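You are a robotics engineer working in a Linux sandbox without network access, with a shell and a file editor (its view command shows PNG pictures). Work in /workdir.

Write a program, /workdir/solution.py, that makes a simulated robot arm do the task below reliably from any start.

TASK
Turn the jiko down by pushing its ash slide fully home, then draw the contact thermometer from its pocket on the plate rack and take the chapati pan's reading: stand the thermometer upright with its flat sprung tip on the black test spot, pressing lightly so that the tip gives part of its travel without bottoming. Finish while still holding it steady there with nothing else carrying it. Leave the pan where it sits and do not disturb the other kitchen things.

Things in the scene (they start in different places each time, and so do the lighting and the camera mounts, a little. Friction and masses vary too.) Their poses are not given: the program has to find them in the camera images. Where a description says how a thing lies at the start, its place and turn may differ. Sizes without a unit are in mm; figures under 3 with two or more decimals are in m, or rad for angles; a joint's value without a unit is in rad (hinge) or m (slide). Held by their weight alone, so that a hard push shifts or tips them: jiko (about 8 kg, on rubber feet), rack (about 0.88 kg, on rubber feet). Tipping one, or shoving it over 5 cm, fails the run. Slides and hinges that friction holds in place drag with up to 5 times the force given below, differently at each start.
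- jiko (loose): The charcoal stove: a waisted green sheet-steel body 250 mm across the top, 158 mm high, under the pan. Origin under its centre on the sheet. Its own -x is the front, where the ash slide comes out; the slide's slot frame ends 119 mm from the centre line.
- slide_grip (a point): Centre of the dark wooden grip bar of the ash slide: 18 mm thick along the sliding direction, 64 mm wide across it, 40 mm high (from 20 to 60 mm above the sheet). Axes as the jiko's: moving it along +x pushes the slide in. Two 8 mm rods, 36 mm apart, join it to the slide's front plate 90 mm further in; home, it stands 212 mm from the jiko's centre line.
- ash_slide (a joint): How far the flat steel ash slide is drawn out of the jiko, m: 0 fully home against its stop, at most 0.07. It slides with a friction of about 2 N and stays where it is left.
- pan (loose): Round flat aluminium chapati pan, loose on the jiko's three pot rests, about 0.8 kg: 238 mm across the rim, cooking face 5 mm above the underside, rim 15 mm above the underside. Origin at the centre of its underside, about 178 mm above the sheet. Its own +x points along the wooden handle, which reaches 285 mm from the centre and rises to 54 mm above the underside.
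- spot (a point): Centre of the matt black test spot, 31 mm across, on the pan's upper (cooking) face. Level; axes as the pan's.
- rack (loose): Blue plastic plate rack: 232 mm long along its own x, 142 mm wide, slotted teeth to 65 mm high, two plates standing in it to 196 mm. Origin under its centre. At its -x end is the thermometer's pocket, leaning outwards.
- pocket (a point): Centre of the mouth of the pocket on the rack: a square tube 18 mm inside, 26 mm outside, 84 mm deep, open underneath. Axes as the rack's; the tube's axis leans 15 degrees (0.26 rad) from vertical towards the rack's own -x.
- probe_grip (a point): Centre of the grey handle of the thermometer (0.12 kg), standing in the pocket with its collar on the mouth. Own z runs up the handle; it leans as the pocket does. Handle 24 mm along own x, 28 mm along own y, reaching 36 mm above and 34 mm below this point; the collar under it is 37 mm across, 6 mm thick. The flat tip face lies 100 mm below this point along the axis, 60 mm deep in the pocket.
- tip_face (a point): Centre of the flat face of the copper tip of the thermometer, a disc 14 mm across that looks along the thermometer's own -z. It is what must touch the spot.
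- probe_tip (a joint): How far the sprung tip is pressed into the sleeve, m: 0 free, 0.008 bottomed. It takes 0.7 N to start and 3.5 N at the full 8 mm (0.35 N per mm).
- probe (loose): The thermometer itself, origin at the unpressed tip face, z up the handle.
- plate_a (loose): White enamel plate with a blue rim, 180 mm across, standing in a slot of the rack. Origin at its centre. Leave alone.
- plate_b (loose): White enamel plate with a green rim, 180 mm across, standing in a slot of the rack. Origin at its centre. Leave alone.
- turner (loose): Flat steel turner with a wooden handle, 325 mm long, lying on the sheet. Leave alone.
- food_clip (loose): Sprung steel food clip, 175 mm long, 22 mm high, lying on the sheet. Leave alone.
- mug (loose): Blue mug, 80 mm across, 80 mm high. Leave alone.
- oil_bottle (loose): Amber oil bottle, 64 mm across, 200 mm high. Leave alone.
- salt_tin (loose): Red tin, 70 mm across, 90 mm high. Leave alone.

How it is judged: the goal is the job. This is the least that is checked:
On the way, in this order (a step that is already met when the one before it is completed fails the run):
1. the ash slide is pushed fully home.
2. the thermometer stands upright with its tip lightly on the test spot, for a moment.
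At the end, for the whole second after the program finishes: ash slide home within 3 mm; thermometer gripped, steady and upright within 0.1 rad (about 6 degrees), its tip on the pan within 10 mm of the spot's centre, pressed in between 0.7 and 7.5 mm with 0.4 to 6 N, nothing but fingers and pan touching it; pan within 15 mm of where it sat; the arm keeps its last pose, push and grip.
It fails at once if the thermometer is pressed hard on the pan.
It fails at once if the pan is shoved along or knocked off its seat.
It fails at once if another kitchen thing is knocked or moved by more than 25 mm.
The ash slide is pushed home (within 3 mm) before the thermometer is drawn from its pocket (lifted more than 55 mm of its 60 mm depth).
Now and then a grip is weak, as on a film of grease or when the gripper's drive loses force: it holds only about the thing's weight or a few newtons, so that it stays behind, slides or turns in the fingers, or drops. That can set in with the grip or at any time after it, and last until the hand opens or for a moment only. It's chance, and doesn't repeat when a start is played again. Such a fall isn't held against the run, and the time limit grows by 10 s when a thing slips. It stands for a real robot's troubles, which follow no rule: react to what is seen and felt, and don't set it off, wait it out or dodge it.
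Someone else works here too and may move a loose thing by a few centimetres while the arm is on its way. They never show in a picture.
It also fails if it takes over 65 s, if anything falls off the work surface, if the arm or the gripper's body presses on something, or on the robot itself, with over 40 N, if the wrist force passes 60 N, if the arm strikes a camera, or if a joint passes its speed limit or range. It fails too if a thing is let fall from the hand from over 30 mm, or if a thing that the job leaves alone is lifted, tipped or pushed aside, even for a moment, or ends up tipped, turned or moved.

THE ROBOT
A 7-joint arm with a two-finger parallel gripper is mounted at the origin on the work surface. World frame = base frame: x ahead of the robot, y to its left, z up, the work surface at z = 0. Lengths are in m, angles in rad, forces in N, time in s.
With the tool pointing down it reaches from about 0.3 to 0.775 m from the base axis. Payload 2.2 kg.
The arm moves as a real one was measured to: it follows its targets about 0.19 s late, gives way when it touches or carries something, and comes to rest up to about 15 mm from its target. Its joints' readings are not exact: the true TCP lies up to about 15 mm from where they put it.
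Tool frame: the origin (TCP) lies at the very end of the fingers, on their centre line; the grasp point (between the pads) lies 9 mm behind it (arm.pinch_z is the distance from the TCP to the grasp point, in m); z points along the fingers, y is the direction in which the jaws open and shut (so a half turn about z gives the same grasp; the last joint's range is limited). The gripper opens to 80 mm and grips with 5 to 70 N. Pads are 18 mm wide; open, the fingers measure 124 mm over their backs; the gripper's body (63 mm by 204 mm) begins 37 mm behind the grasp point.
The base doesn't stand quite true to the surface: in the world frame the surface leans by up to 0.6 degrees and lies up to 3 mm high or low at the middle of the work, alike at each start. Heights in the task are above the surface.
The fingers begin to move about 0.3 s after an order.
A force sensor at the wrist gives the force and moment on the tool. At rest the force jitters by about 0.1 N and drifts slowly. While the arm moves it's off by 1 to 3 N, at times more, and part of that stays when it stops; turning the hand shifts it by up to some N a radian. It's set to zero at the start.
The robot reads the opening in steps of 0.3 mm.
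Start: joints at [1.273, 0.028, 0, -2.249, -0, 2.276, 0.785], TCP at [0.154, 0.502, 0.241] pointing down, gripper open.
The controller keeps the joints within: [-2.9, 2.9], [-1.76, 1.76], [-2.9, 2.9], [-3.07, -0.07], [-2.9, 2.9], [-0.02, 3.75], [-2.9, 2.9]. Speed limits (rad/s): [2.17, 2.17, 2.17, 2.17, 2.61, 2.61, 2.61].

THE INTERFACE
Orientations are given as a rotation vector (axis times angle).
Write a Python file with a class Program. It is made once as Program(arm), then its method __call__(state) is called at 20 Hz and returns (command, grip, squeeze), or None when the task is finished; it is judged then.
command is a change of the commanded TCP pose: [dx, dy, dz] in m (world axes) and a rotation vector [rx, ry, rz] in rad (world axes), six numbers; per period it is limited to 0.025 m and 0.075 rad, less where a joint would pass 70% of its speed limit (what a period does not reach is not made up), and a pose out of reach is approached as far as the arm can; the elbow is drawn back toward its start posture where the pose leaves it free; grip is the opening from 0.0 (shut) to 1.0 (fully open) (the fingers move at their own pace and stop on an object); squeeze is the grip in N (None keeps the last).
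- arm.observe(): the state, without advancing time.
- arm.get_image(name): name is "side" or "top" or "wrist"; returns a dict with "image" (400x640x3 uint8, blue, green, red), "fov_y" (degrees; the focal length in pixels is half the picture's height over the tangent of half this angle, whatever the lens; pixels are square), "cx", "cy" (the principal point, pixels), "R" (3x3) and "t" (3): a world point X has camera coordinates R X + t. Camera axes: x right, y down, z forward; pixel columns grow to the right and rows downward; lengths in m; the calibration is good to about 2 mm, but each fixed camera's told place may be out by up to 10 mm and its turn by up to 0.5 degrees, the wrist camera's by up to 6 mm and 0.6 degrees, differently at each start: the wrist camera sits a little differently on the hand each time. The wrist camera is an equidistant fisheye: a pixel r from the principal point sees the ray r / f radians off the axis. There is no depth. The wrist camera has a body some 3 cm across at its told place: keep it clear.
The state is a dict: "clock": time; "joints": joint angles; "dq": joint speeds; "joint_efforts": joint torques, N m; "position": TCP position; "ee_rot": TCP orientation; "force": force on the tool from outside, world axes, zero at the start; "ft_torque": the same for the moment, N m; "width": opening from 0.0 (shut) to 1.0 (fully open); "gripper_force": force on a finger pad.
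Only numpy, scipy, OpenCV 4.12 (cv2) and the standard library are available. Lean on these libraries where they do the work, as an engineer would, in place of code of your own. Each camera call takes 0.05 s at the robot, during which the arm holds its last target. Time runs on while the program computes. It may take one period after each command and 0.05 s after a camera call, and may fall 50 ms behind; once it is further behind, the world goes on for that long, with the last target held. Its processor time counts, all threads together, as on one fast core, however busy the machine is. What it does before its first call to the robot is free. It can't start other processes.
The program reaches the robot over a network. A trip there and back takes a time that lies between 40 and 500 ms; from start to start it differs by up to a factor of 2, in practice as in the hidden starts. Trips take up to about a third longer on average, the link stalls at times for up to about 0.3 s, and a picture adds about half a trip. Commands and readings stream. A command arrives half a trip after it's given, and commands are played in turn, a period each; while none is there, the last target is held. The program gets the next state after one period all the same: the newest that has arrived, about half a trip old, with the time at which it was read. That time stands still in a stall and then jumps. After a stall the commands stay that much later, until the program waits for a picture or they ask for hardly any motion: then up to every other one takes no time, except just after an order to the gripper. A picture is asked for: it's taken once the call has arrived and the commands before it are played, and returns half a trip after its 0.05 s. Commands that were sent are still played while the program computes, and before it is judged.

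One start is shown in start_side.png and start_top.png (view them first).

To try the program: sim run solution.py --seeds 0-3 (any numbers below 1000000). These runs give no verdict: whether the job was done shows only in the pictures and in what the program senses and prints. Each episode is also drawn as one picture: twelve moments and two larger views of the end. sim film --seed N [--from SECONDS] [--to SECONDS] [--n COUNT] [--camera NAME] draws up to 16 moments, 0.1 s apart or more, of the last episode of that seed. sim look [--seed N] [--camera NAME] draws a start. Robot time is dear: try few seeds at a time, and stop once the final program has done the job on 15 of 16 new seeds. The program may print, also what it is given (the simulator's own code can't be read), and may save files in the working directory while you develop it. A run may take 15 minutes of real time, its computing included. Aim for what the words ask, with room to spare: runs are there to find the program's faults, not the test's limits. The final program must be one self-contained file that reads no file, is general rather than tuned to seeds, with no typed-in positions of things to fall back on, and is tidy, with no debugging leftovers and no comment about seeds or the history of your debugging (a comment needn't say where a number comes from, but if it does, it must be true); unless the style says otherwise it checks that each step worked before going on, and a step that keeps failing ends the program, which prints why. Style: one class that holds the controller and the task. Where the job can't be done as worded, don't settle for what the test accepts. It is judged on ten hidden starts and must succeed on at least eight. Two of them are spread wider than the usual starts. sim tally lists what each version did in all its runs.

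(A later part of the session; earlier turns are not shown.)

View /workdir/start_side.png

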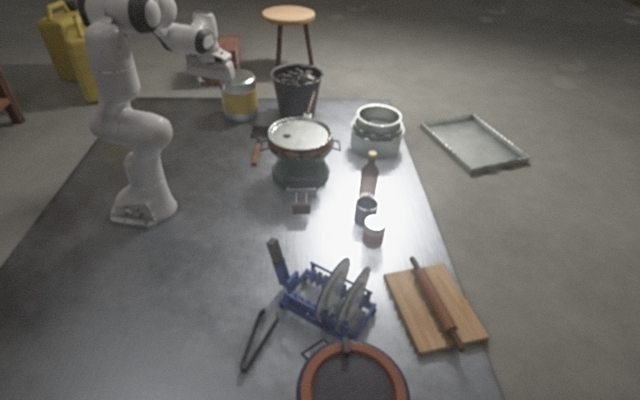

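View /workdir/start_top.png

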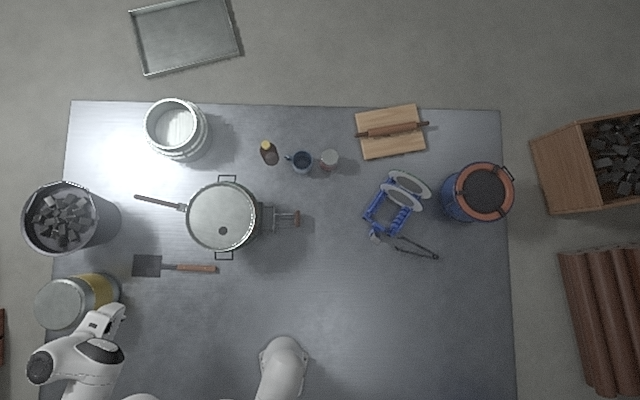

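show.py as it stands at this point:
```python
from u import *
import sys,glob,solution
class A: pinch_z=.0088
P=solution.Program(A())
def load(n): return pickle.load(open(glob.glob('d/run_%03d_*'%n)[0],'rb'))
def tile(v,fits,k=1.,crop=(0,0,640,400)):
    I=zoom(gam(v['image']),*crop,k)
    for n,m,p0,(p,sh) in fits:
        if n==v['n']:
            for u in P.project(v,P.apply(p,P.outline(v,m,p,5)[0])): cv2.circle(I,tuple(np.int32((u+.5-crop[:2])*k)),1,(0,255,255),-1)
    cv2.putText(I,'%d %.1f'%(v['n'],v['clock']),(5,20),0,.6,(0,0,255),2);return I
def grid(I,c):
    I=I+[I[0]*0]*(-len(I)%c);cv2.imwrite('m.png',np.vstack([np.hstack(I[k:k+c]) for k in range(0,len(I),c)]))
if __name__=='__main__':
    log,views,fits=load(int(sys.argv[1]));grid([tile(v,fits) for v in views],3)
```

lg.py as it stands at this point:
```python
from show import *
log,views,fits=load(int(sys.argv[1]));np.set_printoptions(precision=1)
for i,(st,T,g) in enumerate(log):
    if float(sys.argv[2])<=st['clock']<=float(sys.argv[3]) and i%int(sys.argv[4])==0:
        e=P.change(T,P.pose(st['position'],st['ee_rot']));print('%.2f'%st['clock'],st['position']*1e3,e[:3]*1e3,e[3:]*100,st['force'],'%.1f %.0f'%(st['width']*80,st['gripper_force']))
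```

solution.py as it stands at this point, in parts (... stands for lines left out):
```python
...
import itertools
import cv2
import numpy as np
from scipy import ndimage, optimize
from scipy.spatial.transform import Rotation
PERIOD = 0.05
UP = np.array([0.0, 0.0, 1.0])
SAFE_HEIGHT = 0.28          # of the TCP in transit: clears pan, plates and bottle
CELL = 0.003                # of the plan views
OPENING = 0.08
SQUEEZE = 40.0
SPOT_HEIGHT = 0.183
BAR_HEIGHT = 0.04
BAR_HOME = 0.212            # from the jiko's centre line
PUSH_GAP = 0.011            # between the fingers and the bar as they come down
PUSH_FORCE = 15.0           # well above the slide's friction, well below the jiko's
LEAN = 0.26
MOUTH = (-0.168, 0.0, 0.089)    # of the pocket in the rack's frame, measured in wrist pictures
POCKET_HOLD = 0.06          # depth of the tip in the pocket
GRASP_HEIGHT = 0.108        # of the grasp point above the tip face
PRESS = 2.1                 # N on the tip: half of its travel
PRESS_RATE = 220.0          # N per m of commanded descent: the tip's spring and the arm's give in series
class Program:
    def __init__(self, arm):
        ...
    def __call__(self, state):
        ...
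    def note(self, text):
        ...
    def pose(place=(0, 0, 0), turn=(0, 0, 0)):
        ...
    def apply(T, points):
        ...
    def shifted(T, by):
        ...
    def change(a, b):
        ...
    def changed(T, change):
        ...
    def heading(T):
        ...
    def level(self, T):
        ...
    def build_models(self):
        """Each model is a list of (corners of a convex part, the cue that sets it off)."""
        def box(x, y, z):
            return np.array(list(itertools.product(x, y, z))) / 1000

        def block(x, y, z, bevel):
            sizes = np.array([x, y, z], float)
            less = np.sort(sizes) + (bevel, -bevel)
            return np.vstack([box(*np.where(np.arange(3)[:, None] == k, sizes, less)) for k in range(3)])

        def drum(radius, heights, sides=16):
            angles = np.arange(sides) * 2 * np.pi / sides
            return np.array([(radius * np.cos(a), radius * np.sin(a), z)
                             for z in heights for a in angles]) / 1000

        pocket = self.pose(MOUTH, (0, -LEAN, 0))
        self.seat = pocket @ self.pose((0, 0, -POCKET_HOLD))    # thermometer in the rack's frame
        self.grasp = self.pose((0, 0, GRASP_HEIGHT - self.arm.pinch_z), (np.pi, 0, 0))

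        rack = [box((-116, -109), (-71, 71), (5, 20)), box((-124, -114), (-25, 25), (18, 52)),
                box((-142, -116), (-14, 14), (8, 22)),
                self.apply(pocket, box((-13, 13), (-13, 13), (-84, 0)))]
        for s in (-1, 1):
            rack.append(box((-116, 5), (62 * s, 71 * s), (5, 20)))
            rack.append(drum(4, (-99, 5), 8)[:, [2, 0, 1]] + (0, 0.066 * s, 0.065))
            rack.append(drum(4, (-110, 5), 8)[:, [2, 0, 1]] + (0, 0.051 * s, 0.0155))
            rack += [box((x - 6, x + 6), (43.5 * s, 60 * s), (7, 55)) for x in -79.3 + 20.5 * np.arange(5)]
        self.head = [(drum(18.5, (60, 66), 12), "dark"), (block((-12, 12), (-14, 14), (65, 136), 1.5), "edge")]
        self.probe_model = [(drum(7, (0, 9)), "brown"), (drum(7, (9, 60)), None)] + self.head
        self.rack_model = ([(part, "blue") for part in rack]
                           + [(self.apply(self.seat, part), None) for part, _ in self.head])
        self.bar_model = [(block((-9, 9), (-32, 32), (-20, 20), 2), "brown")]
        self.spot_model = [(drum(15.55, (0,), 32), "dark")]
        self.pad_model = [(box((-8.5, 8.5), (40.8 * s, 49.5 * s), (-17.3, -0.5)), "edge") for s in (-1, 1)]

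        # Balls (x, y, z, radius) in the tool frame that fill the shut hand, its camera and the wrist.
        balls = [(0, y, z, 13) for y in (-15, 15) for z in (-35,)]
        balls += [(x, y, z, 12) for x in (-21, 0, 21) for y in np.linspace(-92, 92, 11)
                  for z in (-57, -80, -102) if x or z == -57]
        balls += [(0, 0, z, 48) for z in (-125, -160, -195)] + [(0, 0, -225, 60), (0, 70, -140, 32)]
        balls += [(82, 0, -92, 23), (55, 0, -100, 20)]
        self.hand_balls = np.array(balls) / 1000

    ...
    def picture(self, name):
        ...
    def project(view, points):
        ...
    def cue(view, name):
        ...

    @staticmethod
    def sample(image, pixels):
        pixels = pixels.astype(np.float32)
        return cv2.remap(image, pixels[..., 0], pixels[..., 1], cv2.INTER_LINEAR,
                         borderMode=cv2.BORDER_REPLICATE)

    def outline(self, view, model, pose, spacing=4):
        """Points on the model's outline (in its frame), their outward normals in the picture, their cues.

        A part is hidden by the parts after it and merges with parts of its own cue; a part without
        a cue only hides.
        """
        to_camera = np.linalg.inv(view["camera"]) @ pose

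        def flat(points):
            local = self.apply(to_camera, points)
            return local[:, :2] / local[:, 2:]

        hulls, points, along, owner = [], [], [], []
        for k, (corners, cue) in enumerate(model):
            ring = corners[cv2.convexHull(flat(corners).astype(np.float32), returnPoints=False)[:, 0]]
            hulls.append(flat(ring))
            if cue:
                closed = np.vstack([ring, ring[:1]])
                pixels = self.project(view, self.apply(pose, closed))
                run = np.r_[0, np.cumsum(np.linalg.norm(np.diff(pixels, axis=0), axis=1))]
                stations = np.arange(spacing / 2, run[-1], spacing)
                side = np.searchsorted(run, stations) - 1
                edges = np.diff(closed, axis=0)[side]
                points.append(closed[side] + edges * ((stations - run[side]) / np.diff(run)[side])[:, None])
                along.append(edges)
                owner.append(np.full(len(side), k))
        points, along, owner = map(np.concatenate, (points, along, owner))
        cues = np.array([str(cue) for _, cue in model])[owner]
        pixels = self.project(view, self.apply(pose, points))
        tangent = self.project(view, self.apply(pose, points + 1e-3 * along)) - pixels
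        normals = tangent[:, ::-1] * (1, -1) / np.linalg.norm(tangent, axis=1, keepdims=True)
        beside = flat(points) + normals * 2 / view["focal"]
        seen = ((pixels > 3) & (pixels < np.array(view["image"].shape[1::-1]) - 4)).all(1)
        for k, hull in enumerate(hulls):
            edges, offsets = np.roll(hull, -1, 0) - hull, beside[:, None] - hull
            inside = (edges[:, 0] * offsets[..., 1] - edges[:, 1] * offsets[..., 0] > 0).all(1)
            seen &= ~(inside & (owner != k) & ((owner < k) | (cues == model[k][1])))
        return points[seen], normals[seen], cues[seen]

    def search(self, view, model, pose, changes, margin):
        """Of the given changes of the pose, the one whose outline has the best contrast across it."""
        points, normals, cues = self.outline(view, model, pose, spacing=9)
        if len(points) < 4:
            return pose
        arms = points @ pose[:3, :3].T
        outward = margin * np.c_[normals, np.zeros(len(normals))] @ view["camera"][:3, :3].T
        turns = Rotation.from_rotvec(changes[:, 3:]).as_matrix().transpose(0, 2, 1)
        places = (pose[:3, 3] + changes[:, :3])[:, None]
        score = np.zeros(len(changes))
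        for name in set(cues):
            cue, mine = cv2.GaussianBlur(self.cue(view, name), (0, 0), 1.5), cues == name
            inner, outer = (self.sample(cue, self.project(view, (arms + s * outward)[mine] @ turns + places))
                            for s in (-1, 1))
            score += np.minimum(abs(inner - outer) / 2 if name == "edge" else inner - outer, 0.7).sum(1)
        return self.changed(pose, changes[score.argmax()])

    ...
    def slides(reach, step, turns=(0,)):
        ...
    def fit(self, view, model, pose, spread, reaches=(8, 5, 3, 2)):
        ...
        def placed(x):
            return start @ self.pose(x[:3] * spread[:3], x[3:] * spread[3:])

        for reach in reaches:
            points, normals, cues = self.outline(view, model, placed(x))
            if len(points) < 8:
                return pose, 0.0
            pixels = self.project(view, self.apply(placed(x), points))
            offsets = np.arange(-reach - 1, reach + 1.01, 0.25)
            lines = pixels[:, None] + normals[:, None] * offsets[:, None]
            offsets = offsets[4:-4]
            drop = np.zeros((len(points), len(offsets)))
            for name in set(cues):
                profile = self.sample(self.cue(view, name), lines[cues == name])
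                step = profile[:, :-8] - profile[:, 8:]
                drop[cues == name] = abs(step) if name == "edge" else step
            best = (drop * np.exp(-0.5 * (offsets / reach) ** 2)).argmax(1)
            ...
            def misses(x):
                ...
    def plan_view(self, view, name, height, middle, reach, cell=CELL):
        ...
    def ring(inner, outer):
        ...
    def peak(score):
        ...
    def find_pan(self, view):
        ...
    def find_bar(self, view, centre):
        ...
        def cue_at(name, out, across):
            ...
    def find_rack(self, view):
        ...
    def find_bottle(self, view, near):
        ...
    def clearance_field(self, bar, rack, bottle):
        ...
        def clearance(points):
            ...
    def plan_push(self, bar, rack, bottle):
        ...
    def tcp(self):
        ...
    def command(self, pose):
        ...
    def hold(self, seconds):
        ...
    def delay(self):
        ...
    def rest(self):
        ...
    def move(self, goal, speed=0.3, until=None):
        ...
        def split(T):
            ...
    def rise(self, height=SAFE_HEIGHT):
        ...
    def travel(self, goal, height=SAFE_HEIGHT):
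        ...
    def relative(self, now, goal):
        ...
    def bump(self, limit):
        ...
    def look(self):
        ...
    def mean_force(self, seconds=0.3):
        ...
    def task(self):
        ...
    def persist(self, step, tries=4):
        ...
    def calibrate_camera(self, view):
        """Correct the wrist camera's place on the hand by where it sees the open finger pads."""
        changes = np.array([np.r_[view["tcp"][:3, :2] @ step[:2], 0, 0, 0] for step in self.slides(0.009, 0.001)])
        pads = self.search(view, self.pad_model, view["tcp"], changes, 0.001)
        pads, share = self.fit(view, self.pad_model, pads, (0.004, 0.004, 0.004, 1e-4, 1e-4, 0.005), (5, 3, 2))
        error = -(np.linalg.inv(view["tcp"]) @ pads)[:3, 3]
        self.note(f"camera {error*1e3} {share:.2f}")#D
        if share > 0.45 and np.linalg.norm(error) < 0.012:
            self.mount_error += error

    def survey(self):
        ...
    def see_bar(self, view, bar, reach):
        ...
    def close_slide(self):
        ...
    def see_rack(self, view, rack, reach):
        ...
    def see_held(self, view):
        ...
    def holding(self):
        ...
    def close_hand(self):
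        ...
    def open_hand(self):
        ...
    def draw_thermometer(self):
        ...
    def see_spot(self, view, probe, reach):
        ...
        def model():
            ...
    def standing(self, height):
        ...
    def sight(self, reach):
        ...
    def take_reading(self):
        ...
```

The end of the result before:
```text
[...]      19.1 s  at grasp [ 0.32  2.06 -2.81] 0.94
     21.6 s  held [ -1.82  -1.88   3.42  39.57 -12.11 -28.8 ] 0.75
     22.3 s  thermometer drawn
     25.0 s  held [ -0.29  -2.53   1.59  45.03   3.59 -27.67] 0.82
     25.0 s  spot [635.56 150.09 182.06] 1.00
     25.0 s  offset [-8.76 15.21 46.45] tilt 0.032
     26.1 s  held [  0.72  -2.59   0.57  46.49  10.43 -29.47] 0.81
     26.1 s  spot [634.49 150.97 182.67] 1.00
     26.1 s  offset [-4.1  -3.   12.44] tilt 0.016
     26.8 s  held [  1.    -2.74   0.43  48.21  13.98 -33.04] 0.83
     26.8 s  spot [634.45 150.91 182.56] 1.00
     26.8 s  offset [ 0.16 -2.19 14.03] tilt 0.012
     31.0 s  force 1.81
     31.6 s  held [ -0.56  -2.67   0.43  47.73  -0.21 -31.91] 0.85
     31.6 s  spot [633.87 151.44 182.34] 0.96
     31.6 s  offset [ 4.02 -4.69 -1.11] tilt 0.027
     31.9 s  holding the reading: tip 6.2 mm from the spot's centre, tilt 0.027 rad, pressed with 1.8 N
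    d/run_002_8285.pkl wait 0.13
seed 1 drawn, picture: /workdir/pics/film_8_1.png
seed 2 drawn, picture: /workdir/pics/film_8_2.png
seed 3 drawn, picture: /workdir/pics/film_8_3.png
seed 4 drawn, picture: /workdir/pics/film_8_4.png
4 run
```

```bash
cd /workdir; python3 -c "
from show import *
I=[]
for n,idx in ((1,[0,2]),(2,[0,2,3,4,8,9,12]),(4,[2,4]),(3,[-1])):
    log,views,fits=load(n);I+=[tile(views[i],fits) for i in idx]
grid(I,3)"; python3 lg.py 3 25 31 4; python3 lg.py 2 26 32 4
```

View /workdir/m.png

```text
25.19 [573.8 174.2 296.1] [-6.7 -4.7 -4.7] [0.7 2.2 2. ] [-0.  -0.  -1.7] 27.7 40
25.38 [574.2 174.6 296.7] [-6.2 -4.3 -4.1] [0.6 2.  1.7] [ 0.3 -0.2 -1.7] 27.7 40
25.59 [575.1 175.7 298. ] [-5.4 -3.2 -2.8] [0.5 1.7 1.4] [-0.1 -0.2 -1.6] 27.7 40
25.93 [575.3 175.3 297.8] [-5.1 -3.6 -3. ] [0.1 1.6 1.3] [ 0.2 -0.4 -1.5] 27.7 40
26.13 [575.4 175.2 297.8] [-5.  -3.7 -3. ] [-0.   1.6  1.3] [ 0.1 -0.  -1.5] 27.7 40
26.32 [575.6 174.9 297.8] [-4.9 -4.  -2. ] [-0.2  1.5  1.2] [ 0.1 -0.2 -1.6] 27.7 40
26.52 [575.7 174.7 297.6] [-4.8 -4.2 -0.7] [-0.4  1.5  1.2] [-0.1 -0.2 -1.8] 27.7 40
26.73 [575.7 174.5 297.4] [-4.7 -4.4  0.5] [-0.6  1.4  1.2] [ 0.1 -0.3 -1.7] 27.7 40
26.93 [575.8 174.3 296.5] [-4.7 -4.6  1. ] [-0.8  1.5  1.2] [ 0.2 -0.4 -1.8] 27.7 40
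27.12 [576.2 174.3 295.3] [-4.3 -4.6  1.2] [-0.9  1.5  1.2] [ 0.  -0.3 -1.5] 27.7 40
27.33 [576.7 174.3 294. ] [-3.8 -4.6  1.2] [-1.1  1.5  1.1] [ 0.  -0.5 -1.8] 27.7 40
27.52 [577.1 174.3 292.8] [-3.4 -4.6  1.5] [-1.2  1.4  1.1] [-0.2 -0.4 -2.1] 27.7 40
27.73 [577.5 174.3 291.6] [-2.9 -4.6  1.6] [-1.3  1.4  1.1] [ 0.1 -0.6 -1.7] 27.7 40
27.93 [578.  174.3 290.4] [-2.5 -4.6  1.8] [-1.4  1.4  1.1] [ 0.3 -0.7 -1.7] 27.7 40
28.13 [578.4 174.4 289.1] [-2.1 -4.5  2. ] [-1.5  1.3  1.1] [-0.  -0.4 -1.8] 27.7 40
28.32 [578.8 174.4 288. ] [-1.7 -4.5  2.2] [-1.6  1.3  1.1] [ 0.  -0.6 -1.5] 27.7 40
28.52 [579.1 174.5 287.6] [-1.3 -4.5  3.2] [-1.6  1.2  1.1] [-0.  -0.5 -0.8] 27.7 40
28.73 [579.4 174.5 287.3] [-1.  -4.4  4.3] [-1.7  1.1  1.1] [ 0.2 -0.5 -0.5] 27.7 40
28.93 [579.8 174.6 286.4] [-0.6 -4.3  4.8] [-1.8  1.   1.1] [-0.1 -0.4 -0.6] 27.7 40
29.13 [580.1 174.6 285.6] [-0.3 -4.3  4.7] [-1.8  1.   1.1] [-0.2 -0.2  0. ] 27.7 40
29.33 [580.2 174.6 284.8] [-0.2 -4.3  4. ] [-1.9  0.9  1.1] [-0.2 -0.5  0.3] 27.7 40
29.53 [580.2 174.7 284.8] [-0.3 -4.3  3.9] [-1.9  0.9  1.1] [-0.4 -0.2  0.3] 27.7 40
29.73 [580.2 174.7 284.8] [-0.3 -4.2  3.9] [-1.9  0.9  1. ] [-0.3 -0.2  0.5] 27.7 40
29.93 [580.2 174.7 284.8] [-0.3 -4.2  3.9] [-1.9  0.9  1. ] [-0.1 -0.2  0.4] 27.7 40
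30.13 [580.2 174.7 284.7] [-0.3 -4.2  3.9] [-1.9  0.9  1. ] [-0.2 -0.3  0.2] 27.7 40
30.49 [580.2 174.7 284.7] [-0.3 -4.2  3.9] [-1.9  0.9  0.9] [-0.2 -0.3  0.6] 27.7 40
26.12 [632.5 151.2 295.9] [-6.4 -3.3 -3.2] [-0.   2.2 -1.5] [ 0.2  1.  -1.4] 27.9 39
26.32 [632.8 151.4 296.1] [-6.7 -3.7 -2.7] [-0.4  2.4 -1.5] [-0.2  0.7 -1.9] 27.9 39
26.52 [634.2 152.2 296.4] [-5.3 -2.9 -2.4] [-0.5  1.7 -1.2] [-0.1  0.6 -1.8] 27.9 39
26.85 [634.6 151.7 296.1] [-4.9 -3.4 -2.7] [-1.1  1.5 -1. ] [-0.1  1.  -1.7] 27.9 39
27.05 [634.7 151.5 296. ] [-4.8 -3.6 -2.7] [-1.3  1.5 -1. ] [-0.3  0.9 -1.5] 27.9 39
27.25 [634.9 151.  295.9] [-4.6 -4.1 -2.2] [-1.6  1.4 -0.9] [ 0.2  1.  -1.3] 27.9 39
27.45 [635.1 150.8 295.8] [-4.5 -4.4 -0.9] [-1.8  1.3 -0.8] [-0.   0.7 -1.3] 27.9 39
27.65 [635.3 150.6 295.7] [-4.2 -4.6  0.4] [-2.1  1.2 -0.8] [-0.1  0.9 -1.4] 27.9 39
27.85 [635.6 150.6 295. ] [-3.9 -4.5  1.1] [-2.1  1.2 -0.8] [ 0.2  0.6 -1.4] 27.9 39
28.05 [636.1 150.7 293.6] [-3.5 -4.4  1.1] [-2.1  1.2 -0.8] [-0.1  0.8 -1.7] 27.9 39
28.25 [636.5 150.8 292.3] [-3.1 -4.3  1.2] [-2.1  1.2 -0.8] [ 0.   0.6 -1.8] 27.9 39
28.45 [636.8 150.9 291.1] [-2.7 -4.2  1.4] [-2.1  1.2 -0.8] [ 0.2  0.7 -1.5] 27.9 39
28.65 [637.2 151.  289.9] [-2.3 -4.1  1.6] [-2.1  1.2 -0.8] [ 0.   0.5 -1.4] 27.9 39
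28.85 [637.6 151.2 288.7] [-1.9 -4.   1.8] [-2.1  1.2 -0.8] [ 0.1  0.4 -1.8] 27.9 39
29.06 [638.  151.3 287.4] [-1.5 -3.9  1.9] [-2.1  1.2 -0.8] [ 0.1  0.6 -1.5] 27.9 39
29.26 [638.3 151.4 286.1] [-1.2 -3.8  2.1] [-2.   1.2 -0.8] [-0.1  0.7 -1.8] 27.9 39
29.45 [638.5 151.4 284.8] [-1.1 -3.7  2.1] [-2.   1.2 -0.8] [ 0.2  0.9 -1.6] 27.9 39
29.65 [638.6 151.5 284.3] [-0.9 -3.7  3. ] [-2.   1.1 -0.8] [-0.3  1.  -0.9] 27.9 39
29.85 [638.6 151.5 283.8] [-0.9 -3.7  3.9] [-2.   1.  -0.8] [-0.2  0.8 -0.7] 27.9 39
30.05 [638.6 151.5 283. ] [-1.  -3.7  4.5] [-2.   1.  -0.8] [-0.2  0.6 -0.4] 27.9 39
30.25 [638.5 151.5 282.2] [-1.  -3.7  5.1] [-2.   0.9 -0.8] [-0.3  0.8 -0.2] 27.9 39
30.46 [638.5 151.5 281.3] [-1.  -3.6  4.6] [-2.   0.9 -0.8] [-0.2  0.8  0.2] 27.9 39
30.65 [638.5 151.5 280.8] [-1.  -3.6  4.1] [-2.   0.9 -0.8] [-0.3  1.   0.3] 27.9 39
30.85 [638.5 151.5 280.8] [-1.  -3.6  4.1] [-2.   0.9 -0.8] [-0.3  1.   0.2] 27.9 39
31.05 [638.5 151.5 280.8] [-1.  -3.6  4.1] [-2.   0.9 -0.8] [-0.   0.8  0.2] 27.9 39
31.26 [638.5 151.5 280.8] [-1.  -3.6  4.1] [-2.   0.9 -0.8] [-0.4  0.8  0.3] 27.9 39
31.45 [638.5 151.5 280.8] [-1.  -3.6  4.1] [-2.   0.9 -0.8] [-0.5  1.1  0.3] 27.9 39
31.78 [638.5 151.5 280.8] [-1.  -3.6  4.1] [-2.   0.9 -0.8] [-0.3  1.1  0.1] 27.9 39
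```

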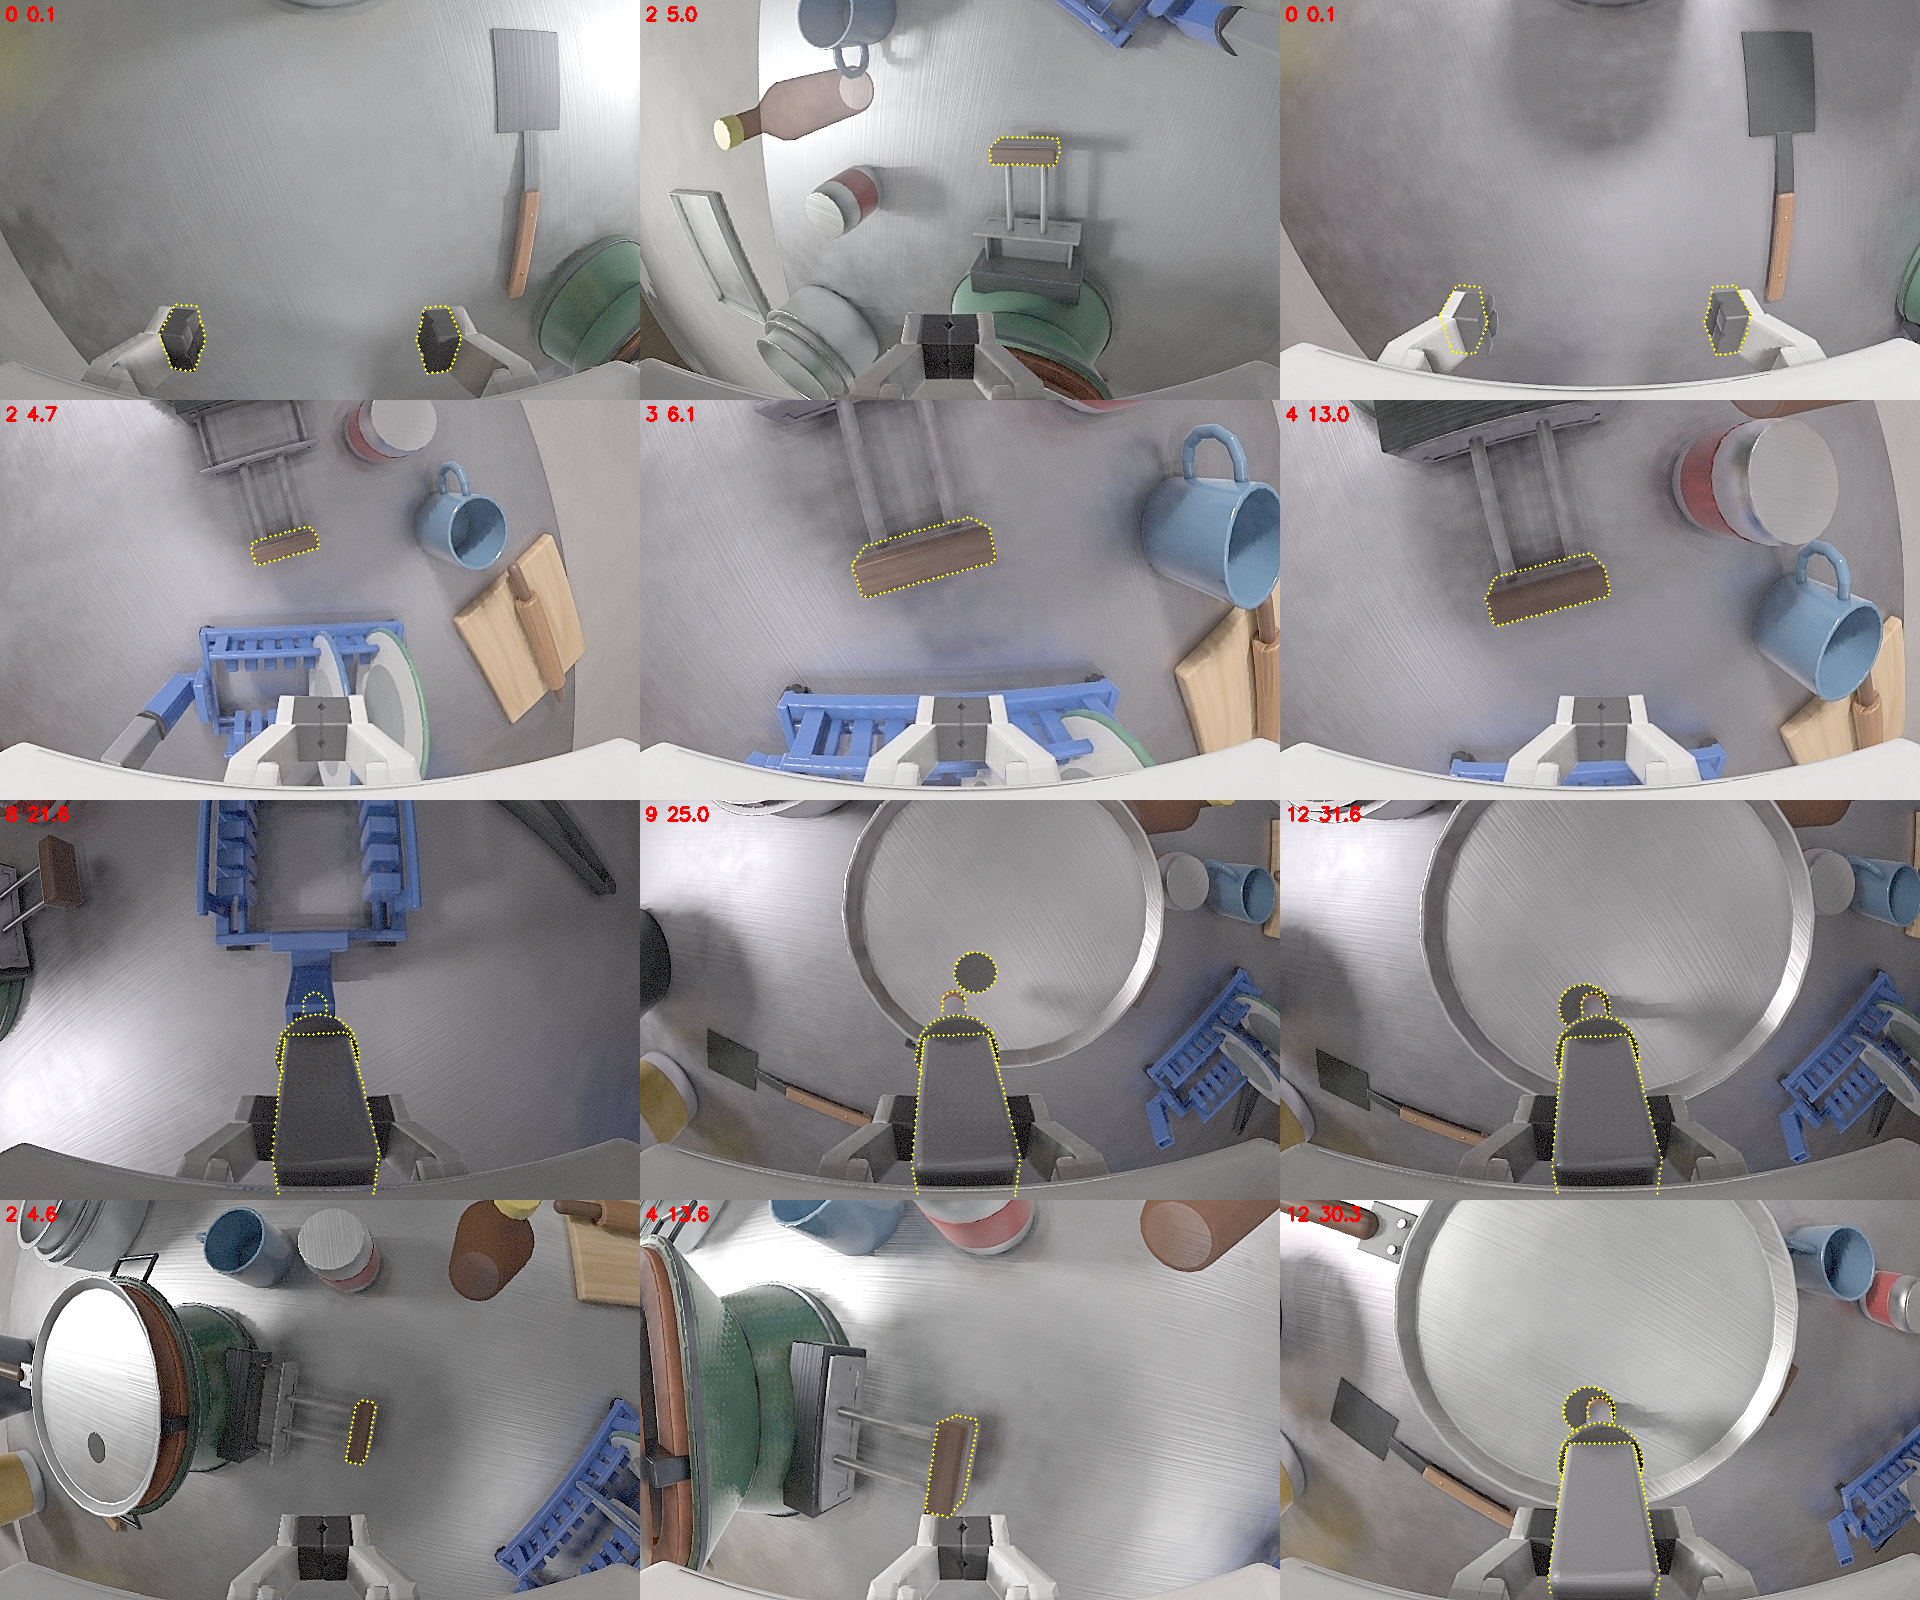

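```bash
cd /workdir; python3 - <<'E'
s=open('solution.py').read()
s=s.replace('''        self.bar_model = [(block((-9, 9), (-32, 32), (-20, 20), 2), "brown")]''','''        # The bar's sides lose their colour at a glancing angle, so its top is a part of its own.
        self.bar_model = [(block((-9, 9), (-32, 32), (-20, 20), 1.5), "wood"),
                          (box((-8.5, 8.5), (-31.5, 31.5), (19.5,)), "edge")]''')
s=s.replace('''        self.pad_model = [(box((-8.5, 8.5), (40.8 * s, 49.5 * s), (-17.3, -0.5)), "edge") for s in (-1, 1)]''','''        # Of the open pads, only the border with the white finger shows against any background.
        self.pad_model = ([(box((-8.5, 8.5), (49.5 * s,), (-17.3, -0.5)), "dark") for s in (-1, 1)]
                          + [(box((-8.5, 8.5), (-49, 49), (-17.3, -0.5)), None)])''')
s=s.replace('''    def outline(self''','''    def contrast(self, view, name, inner, outer):
        """How well the step from the inner to the outer pixels suits the named cue."""
        def step(name):
            cue = self.cue(view, name)
            return self.sample(cue, inner) - self.sample(cue, outer)

        if name == "edge":
            return np.hypot(step("dark"), step("brown") / 2)
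        if name == "wood":
            return step("brown") + abs(step("dark")) / 2
        return step(name)

    def outline(self''')
a=s.index("        for name in set(cues):\n            cue, mine");b=s.index("        return self.changed(pose, changes[score")
s=s[:a]+'''        for name in set(cues):
            inner, outer = (self.project(view, (arms + s * outward)[cues == name] @ turns + places) for s in (-1, 1))
            contrast = self.contrast(view, name, inner, outer)
            score += np.minimum(contrast / 2 if name == "edge" else contrast, 0.7).sum(1)
'''+s[b:]
s=s.replace('''                profile = self.sample(self.cue(view, name), lines[cues == name])
                step = profile[:, :-8] - profile[:, 8:]
                drop[cues == name] = abs(step) if name == "edge" else step
''','''                drop[cues == name] = self.contrast(view, name, lines[cues == name, :-8], lines[cues == name, 8:])
''')
s=s.replace("self.slides(0.009, 0.001)])\n        pads = self.search(view, self.pad_model, view[\"tcp\"], changes, 0.001)","self.slides(0.009, 0.001)])\n        pads = self.search(view, self.pad_model, view[\"tcp\"], changes, 0.0015)")
s=s.replace("(0.004, 0.004, 0.004, 1e-4, 1e-4, 0.005), (5, 3, 2))","(0.004, 0.004, 0.004, 1e-4, 1e-4, 0.005), (8, 5, 3, 2))")
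open('solution.py','w').write(s)
E
cat > t5.py <<'E'
from show import *
P.state={'clock':0};I=[];J=[]
fit0=P.fit
for n in range(int(sys.argv[1]),int(sys.argv[2])):
    log,views,fits=load(n);print('run',n);mount=np.linalg.inv(views[0]['tcp'])@views[0]['camera']
    def fit(view,model,pose,*a):
        r=fit0(view,model,pose,*a);F.append((view['n'],model,pose,r));return r
    P.fit=fit
    for v in views:
        st=min(log,key=lambda l:abs(l[0]['clock']-v['clock']))[0]
        if v['fisheye'] and st['width']>.99 and len([k for k in fits if k[0]==v['n'] and len(k[1])==2 and k[1][1][1]=='edge' and len(k[1][0][0])==24 and k[1][0][1]=='dark'])==0:
            v=dict(v,camera=v['tcp']@mount);F=[];P.mount_error=np.zeros(3);P.calibrate_camera(v);I.append(tile(v,F,1.5,(130,270,520,400)))
    for k,m,p0,(p,sh) in fits:
        if m[0][1] in('brown','wood') and len(m)<=2:
            F=[];P.see_bar(views[k],P.shifted(P.level(p),(.011,-.013,.04-p[2,3])),.06);u=np.int32(P.project(views[k],p[:3,3])).clip(90,[550,310]);J.append(tile(views[k],F,2,(u[0]-90,u[1]-90,u[0]+90,u[1]+90)))
grid(I,3);import os;os.rename('m.png','m2.png');grid(J,6)
E
python3 t5.py 0 5
```

View /workdir/m.png

View /workdir/m2.png

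```text
run 0
  0.0 s  camera [ 3.534 -1.35   0.846] 0.92
  0.0 s  camera [ 3.743 -1.532  0.358] 0.92
  0.0 s  camera [ 3.792 -1.515  0.377] 0.92
  0.0 s  camera [ 3.757 -1.543  0.31 ] 0.92
  0.0 s  bar [650.433 -83.64   35.078] 1.735 0.95
  0.0 s  bar [652.401 -77.477  38.987] 1.738 0.91
  0.0 s  bar [646.534 -29.935  36.326] 1.737 0.87
run 1
  0.0 s  camera [ 3.435  4.743 -0.591] 0.92
  0.0 s  bar [567.263 -85.535  34.783] 1.857 0.92
  0.0 s  bar [567.24  -86.035  36.082] 1.866 0.92
  0.0 s  bar [567.397 -85.677  35.06 ] 1.866 0.91
  0.0 s  bar [567.327 -85.857  35.401] 1.867 0.91
run 2
  0.0 s  camera [-0.091  0.429 -6.21 ] 0.94
  0.0 s  camera [-3.382  2.831 -3.08 ] 0.64
  0.0 s  bar [ 619.465 -137.244   31.821] 1.376 0.95
  0.0 s  bar [ 620.877 -129.372   36.137] 1.384 0.80
  0.0 s  bar [634.513 -73.812  36.072] 1.371 0.87
run 3
  0.0 s  camera [-0.163  0.308  1.18 ] 0.89
  0.0 s  camera [0.155 0.398 0.829] 0.89
  0.0 s  bar [591.549 -65.989  33.847] 1.486 0.96
  0.0 s  bar [592.387 -59.078  36.888] 1.503 0.92
  0.0 s  bar [597.775 -25.402  35.874] 1.495 0.97
run 4
  0.0 s  camera [ 5.177 -0.265 -1.332] 0.89
  0.0 s  camera [ 5.656 -0.059 -2.078] 0.91
  0.0 s  bar [ 575.209 -109.246   31.502] 1.589 0.78
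  0.0 s  bar [ 578.688 -102.618   39.15 ] 1.603 0.93
  0.0 s  bar [578.795 -68.886  32.338] 1.602 0.88
```

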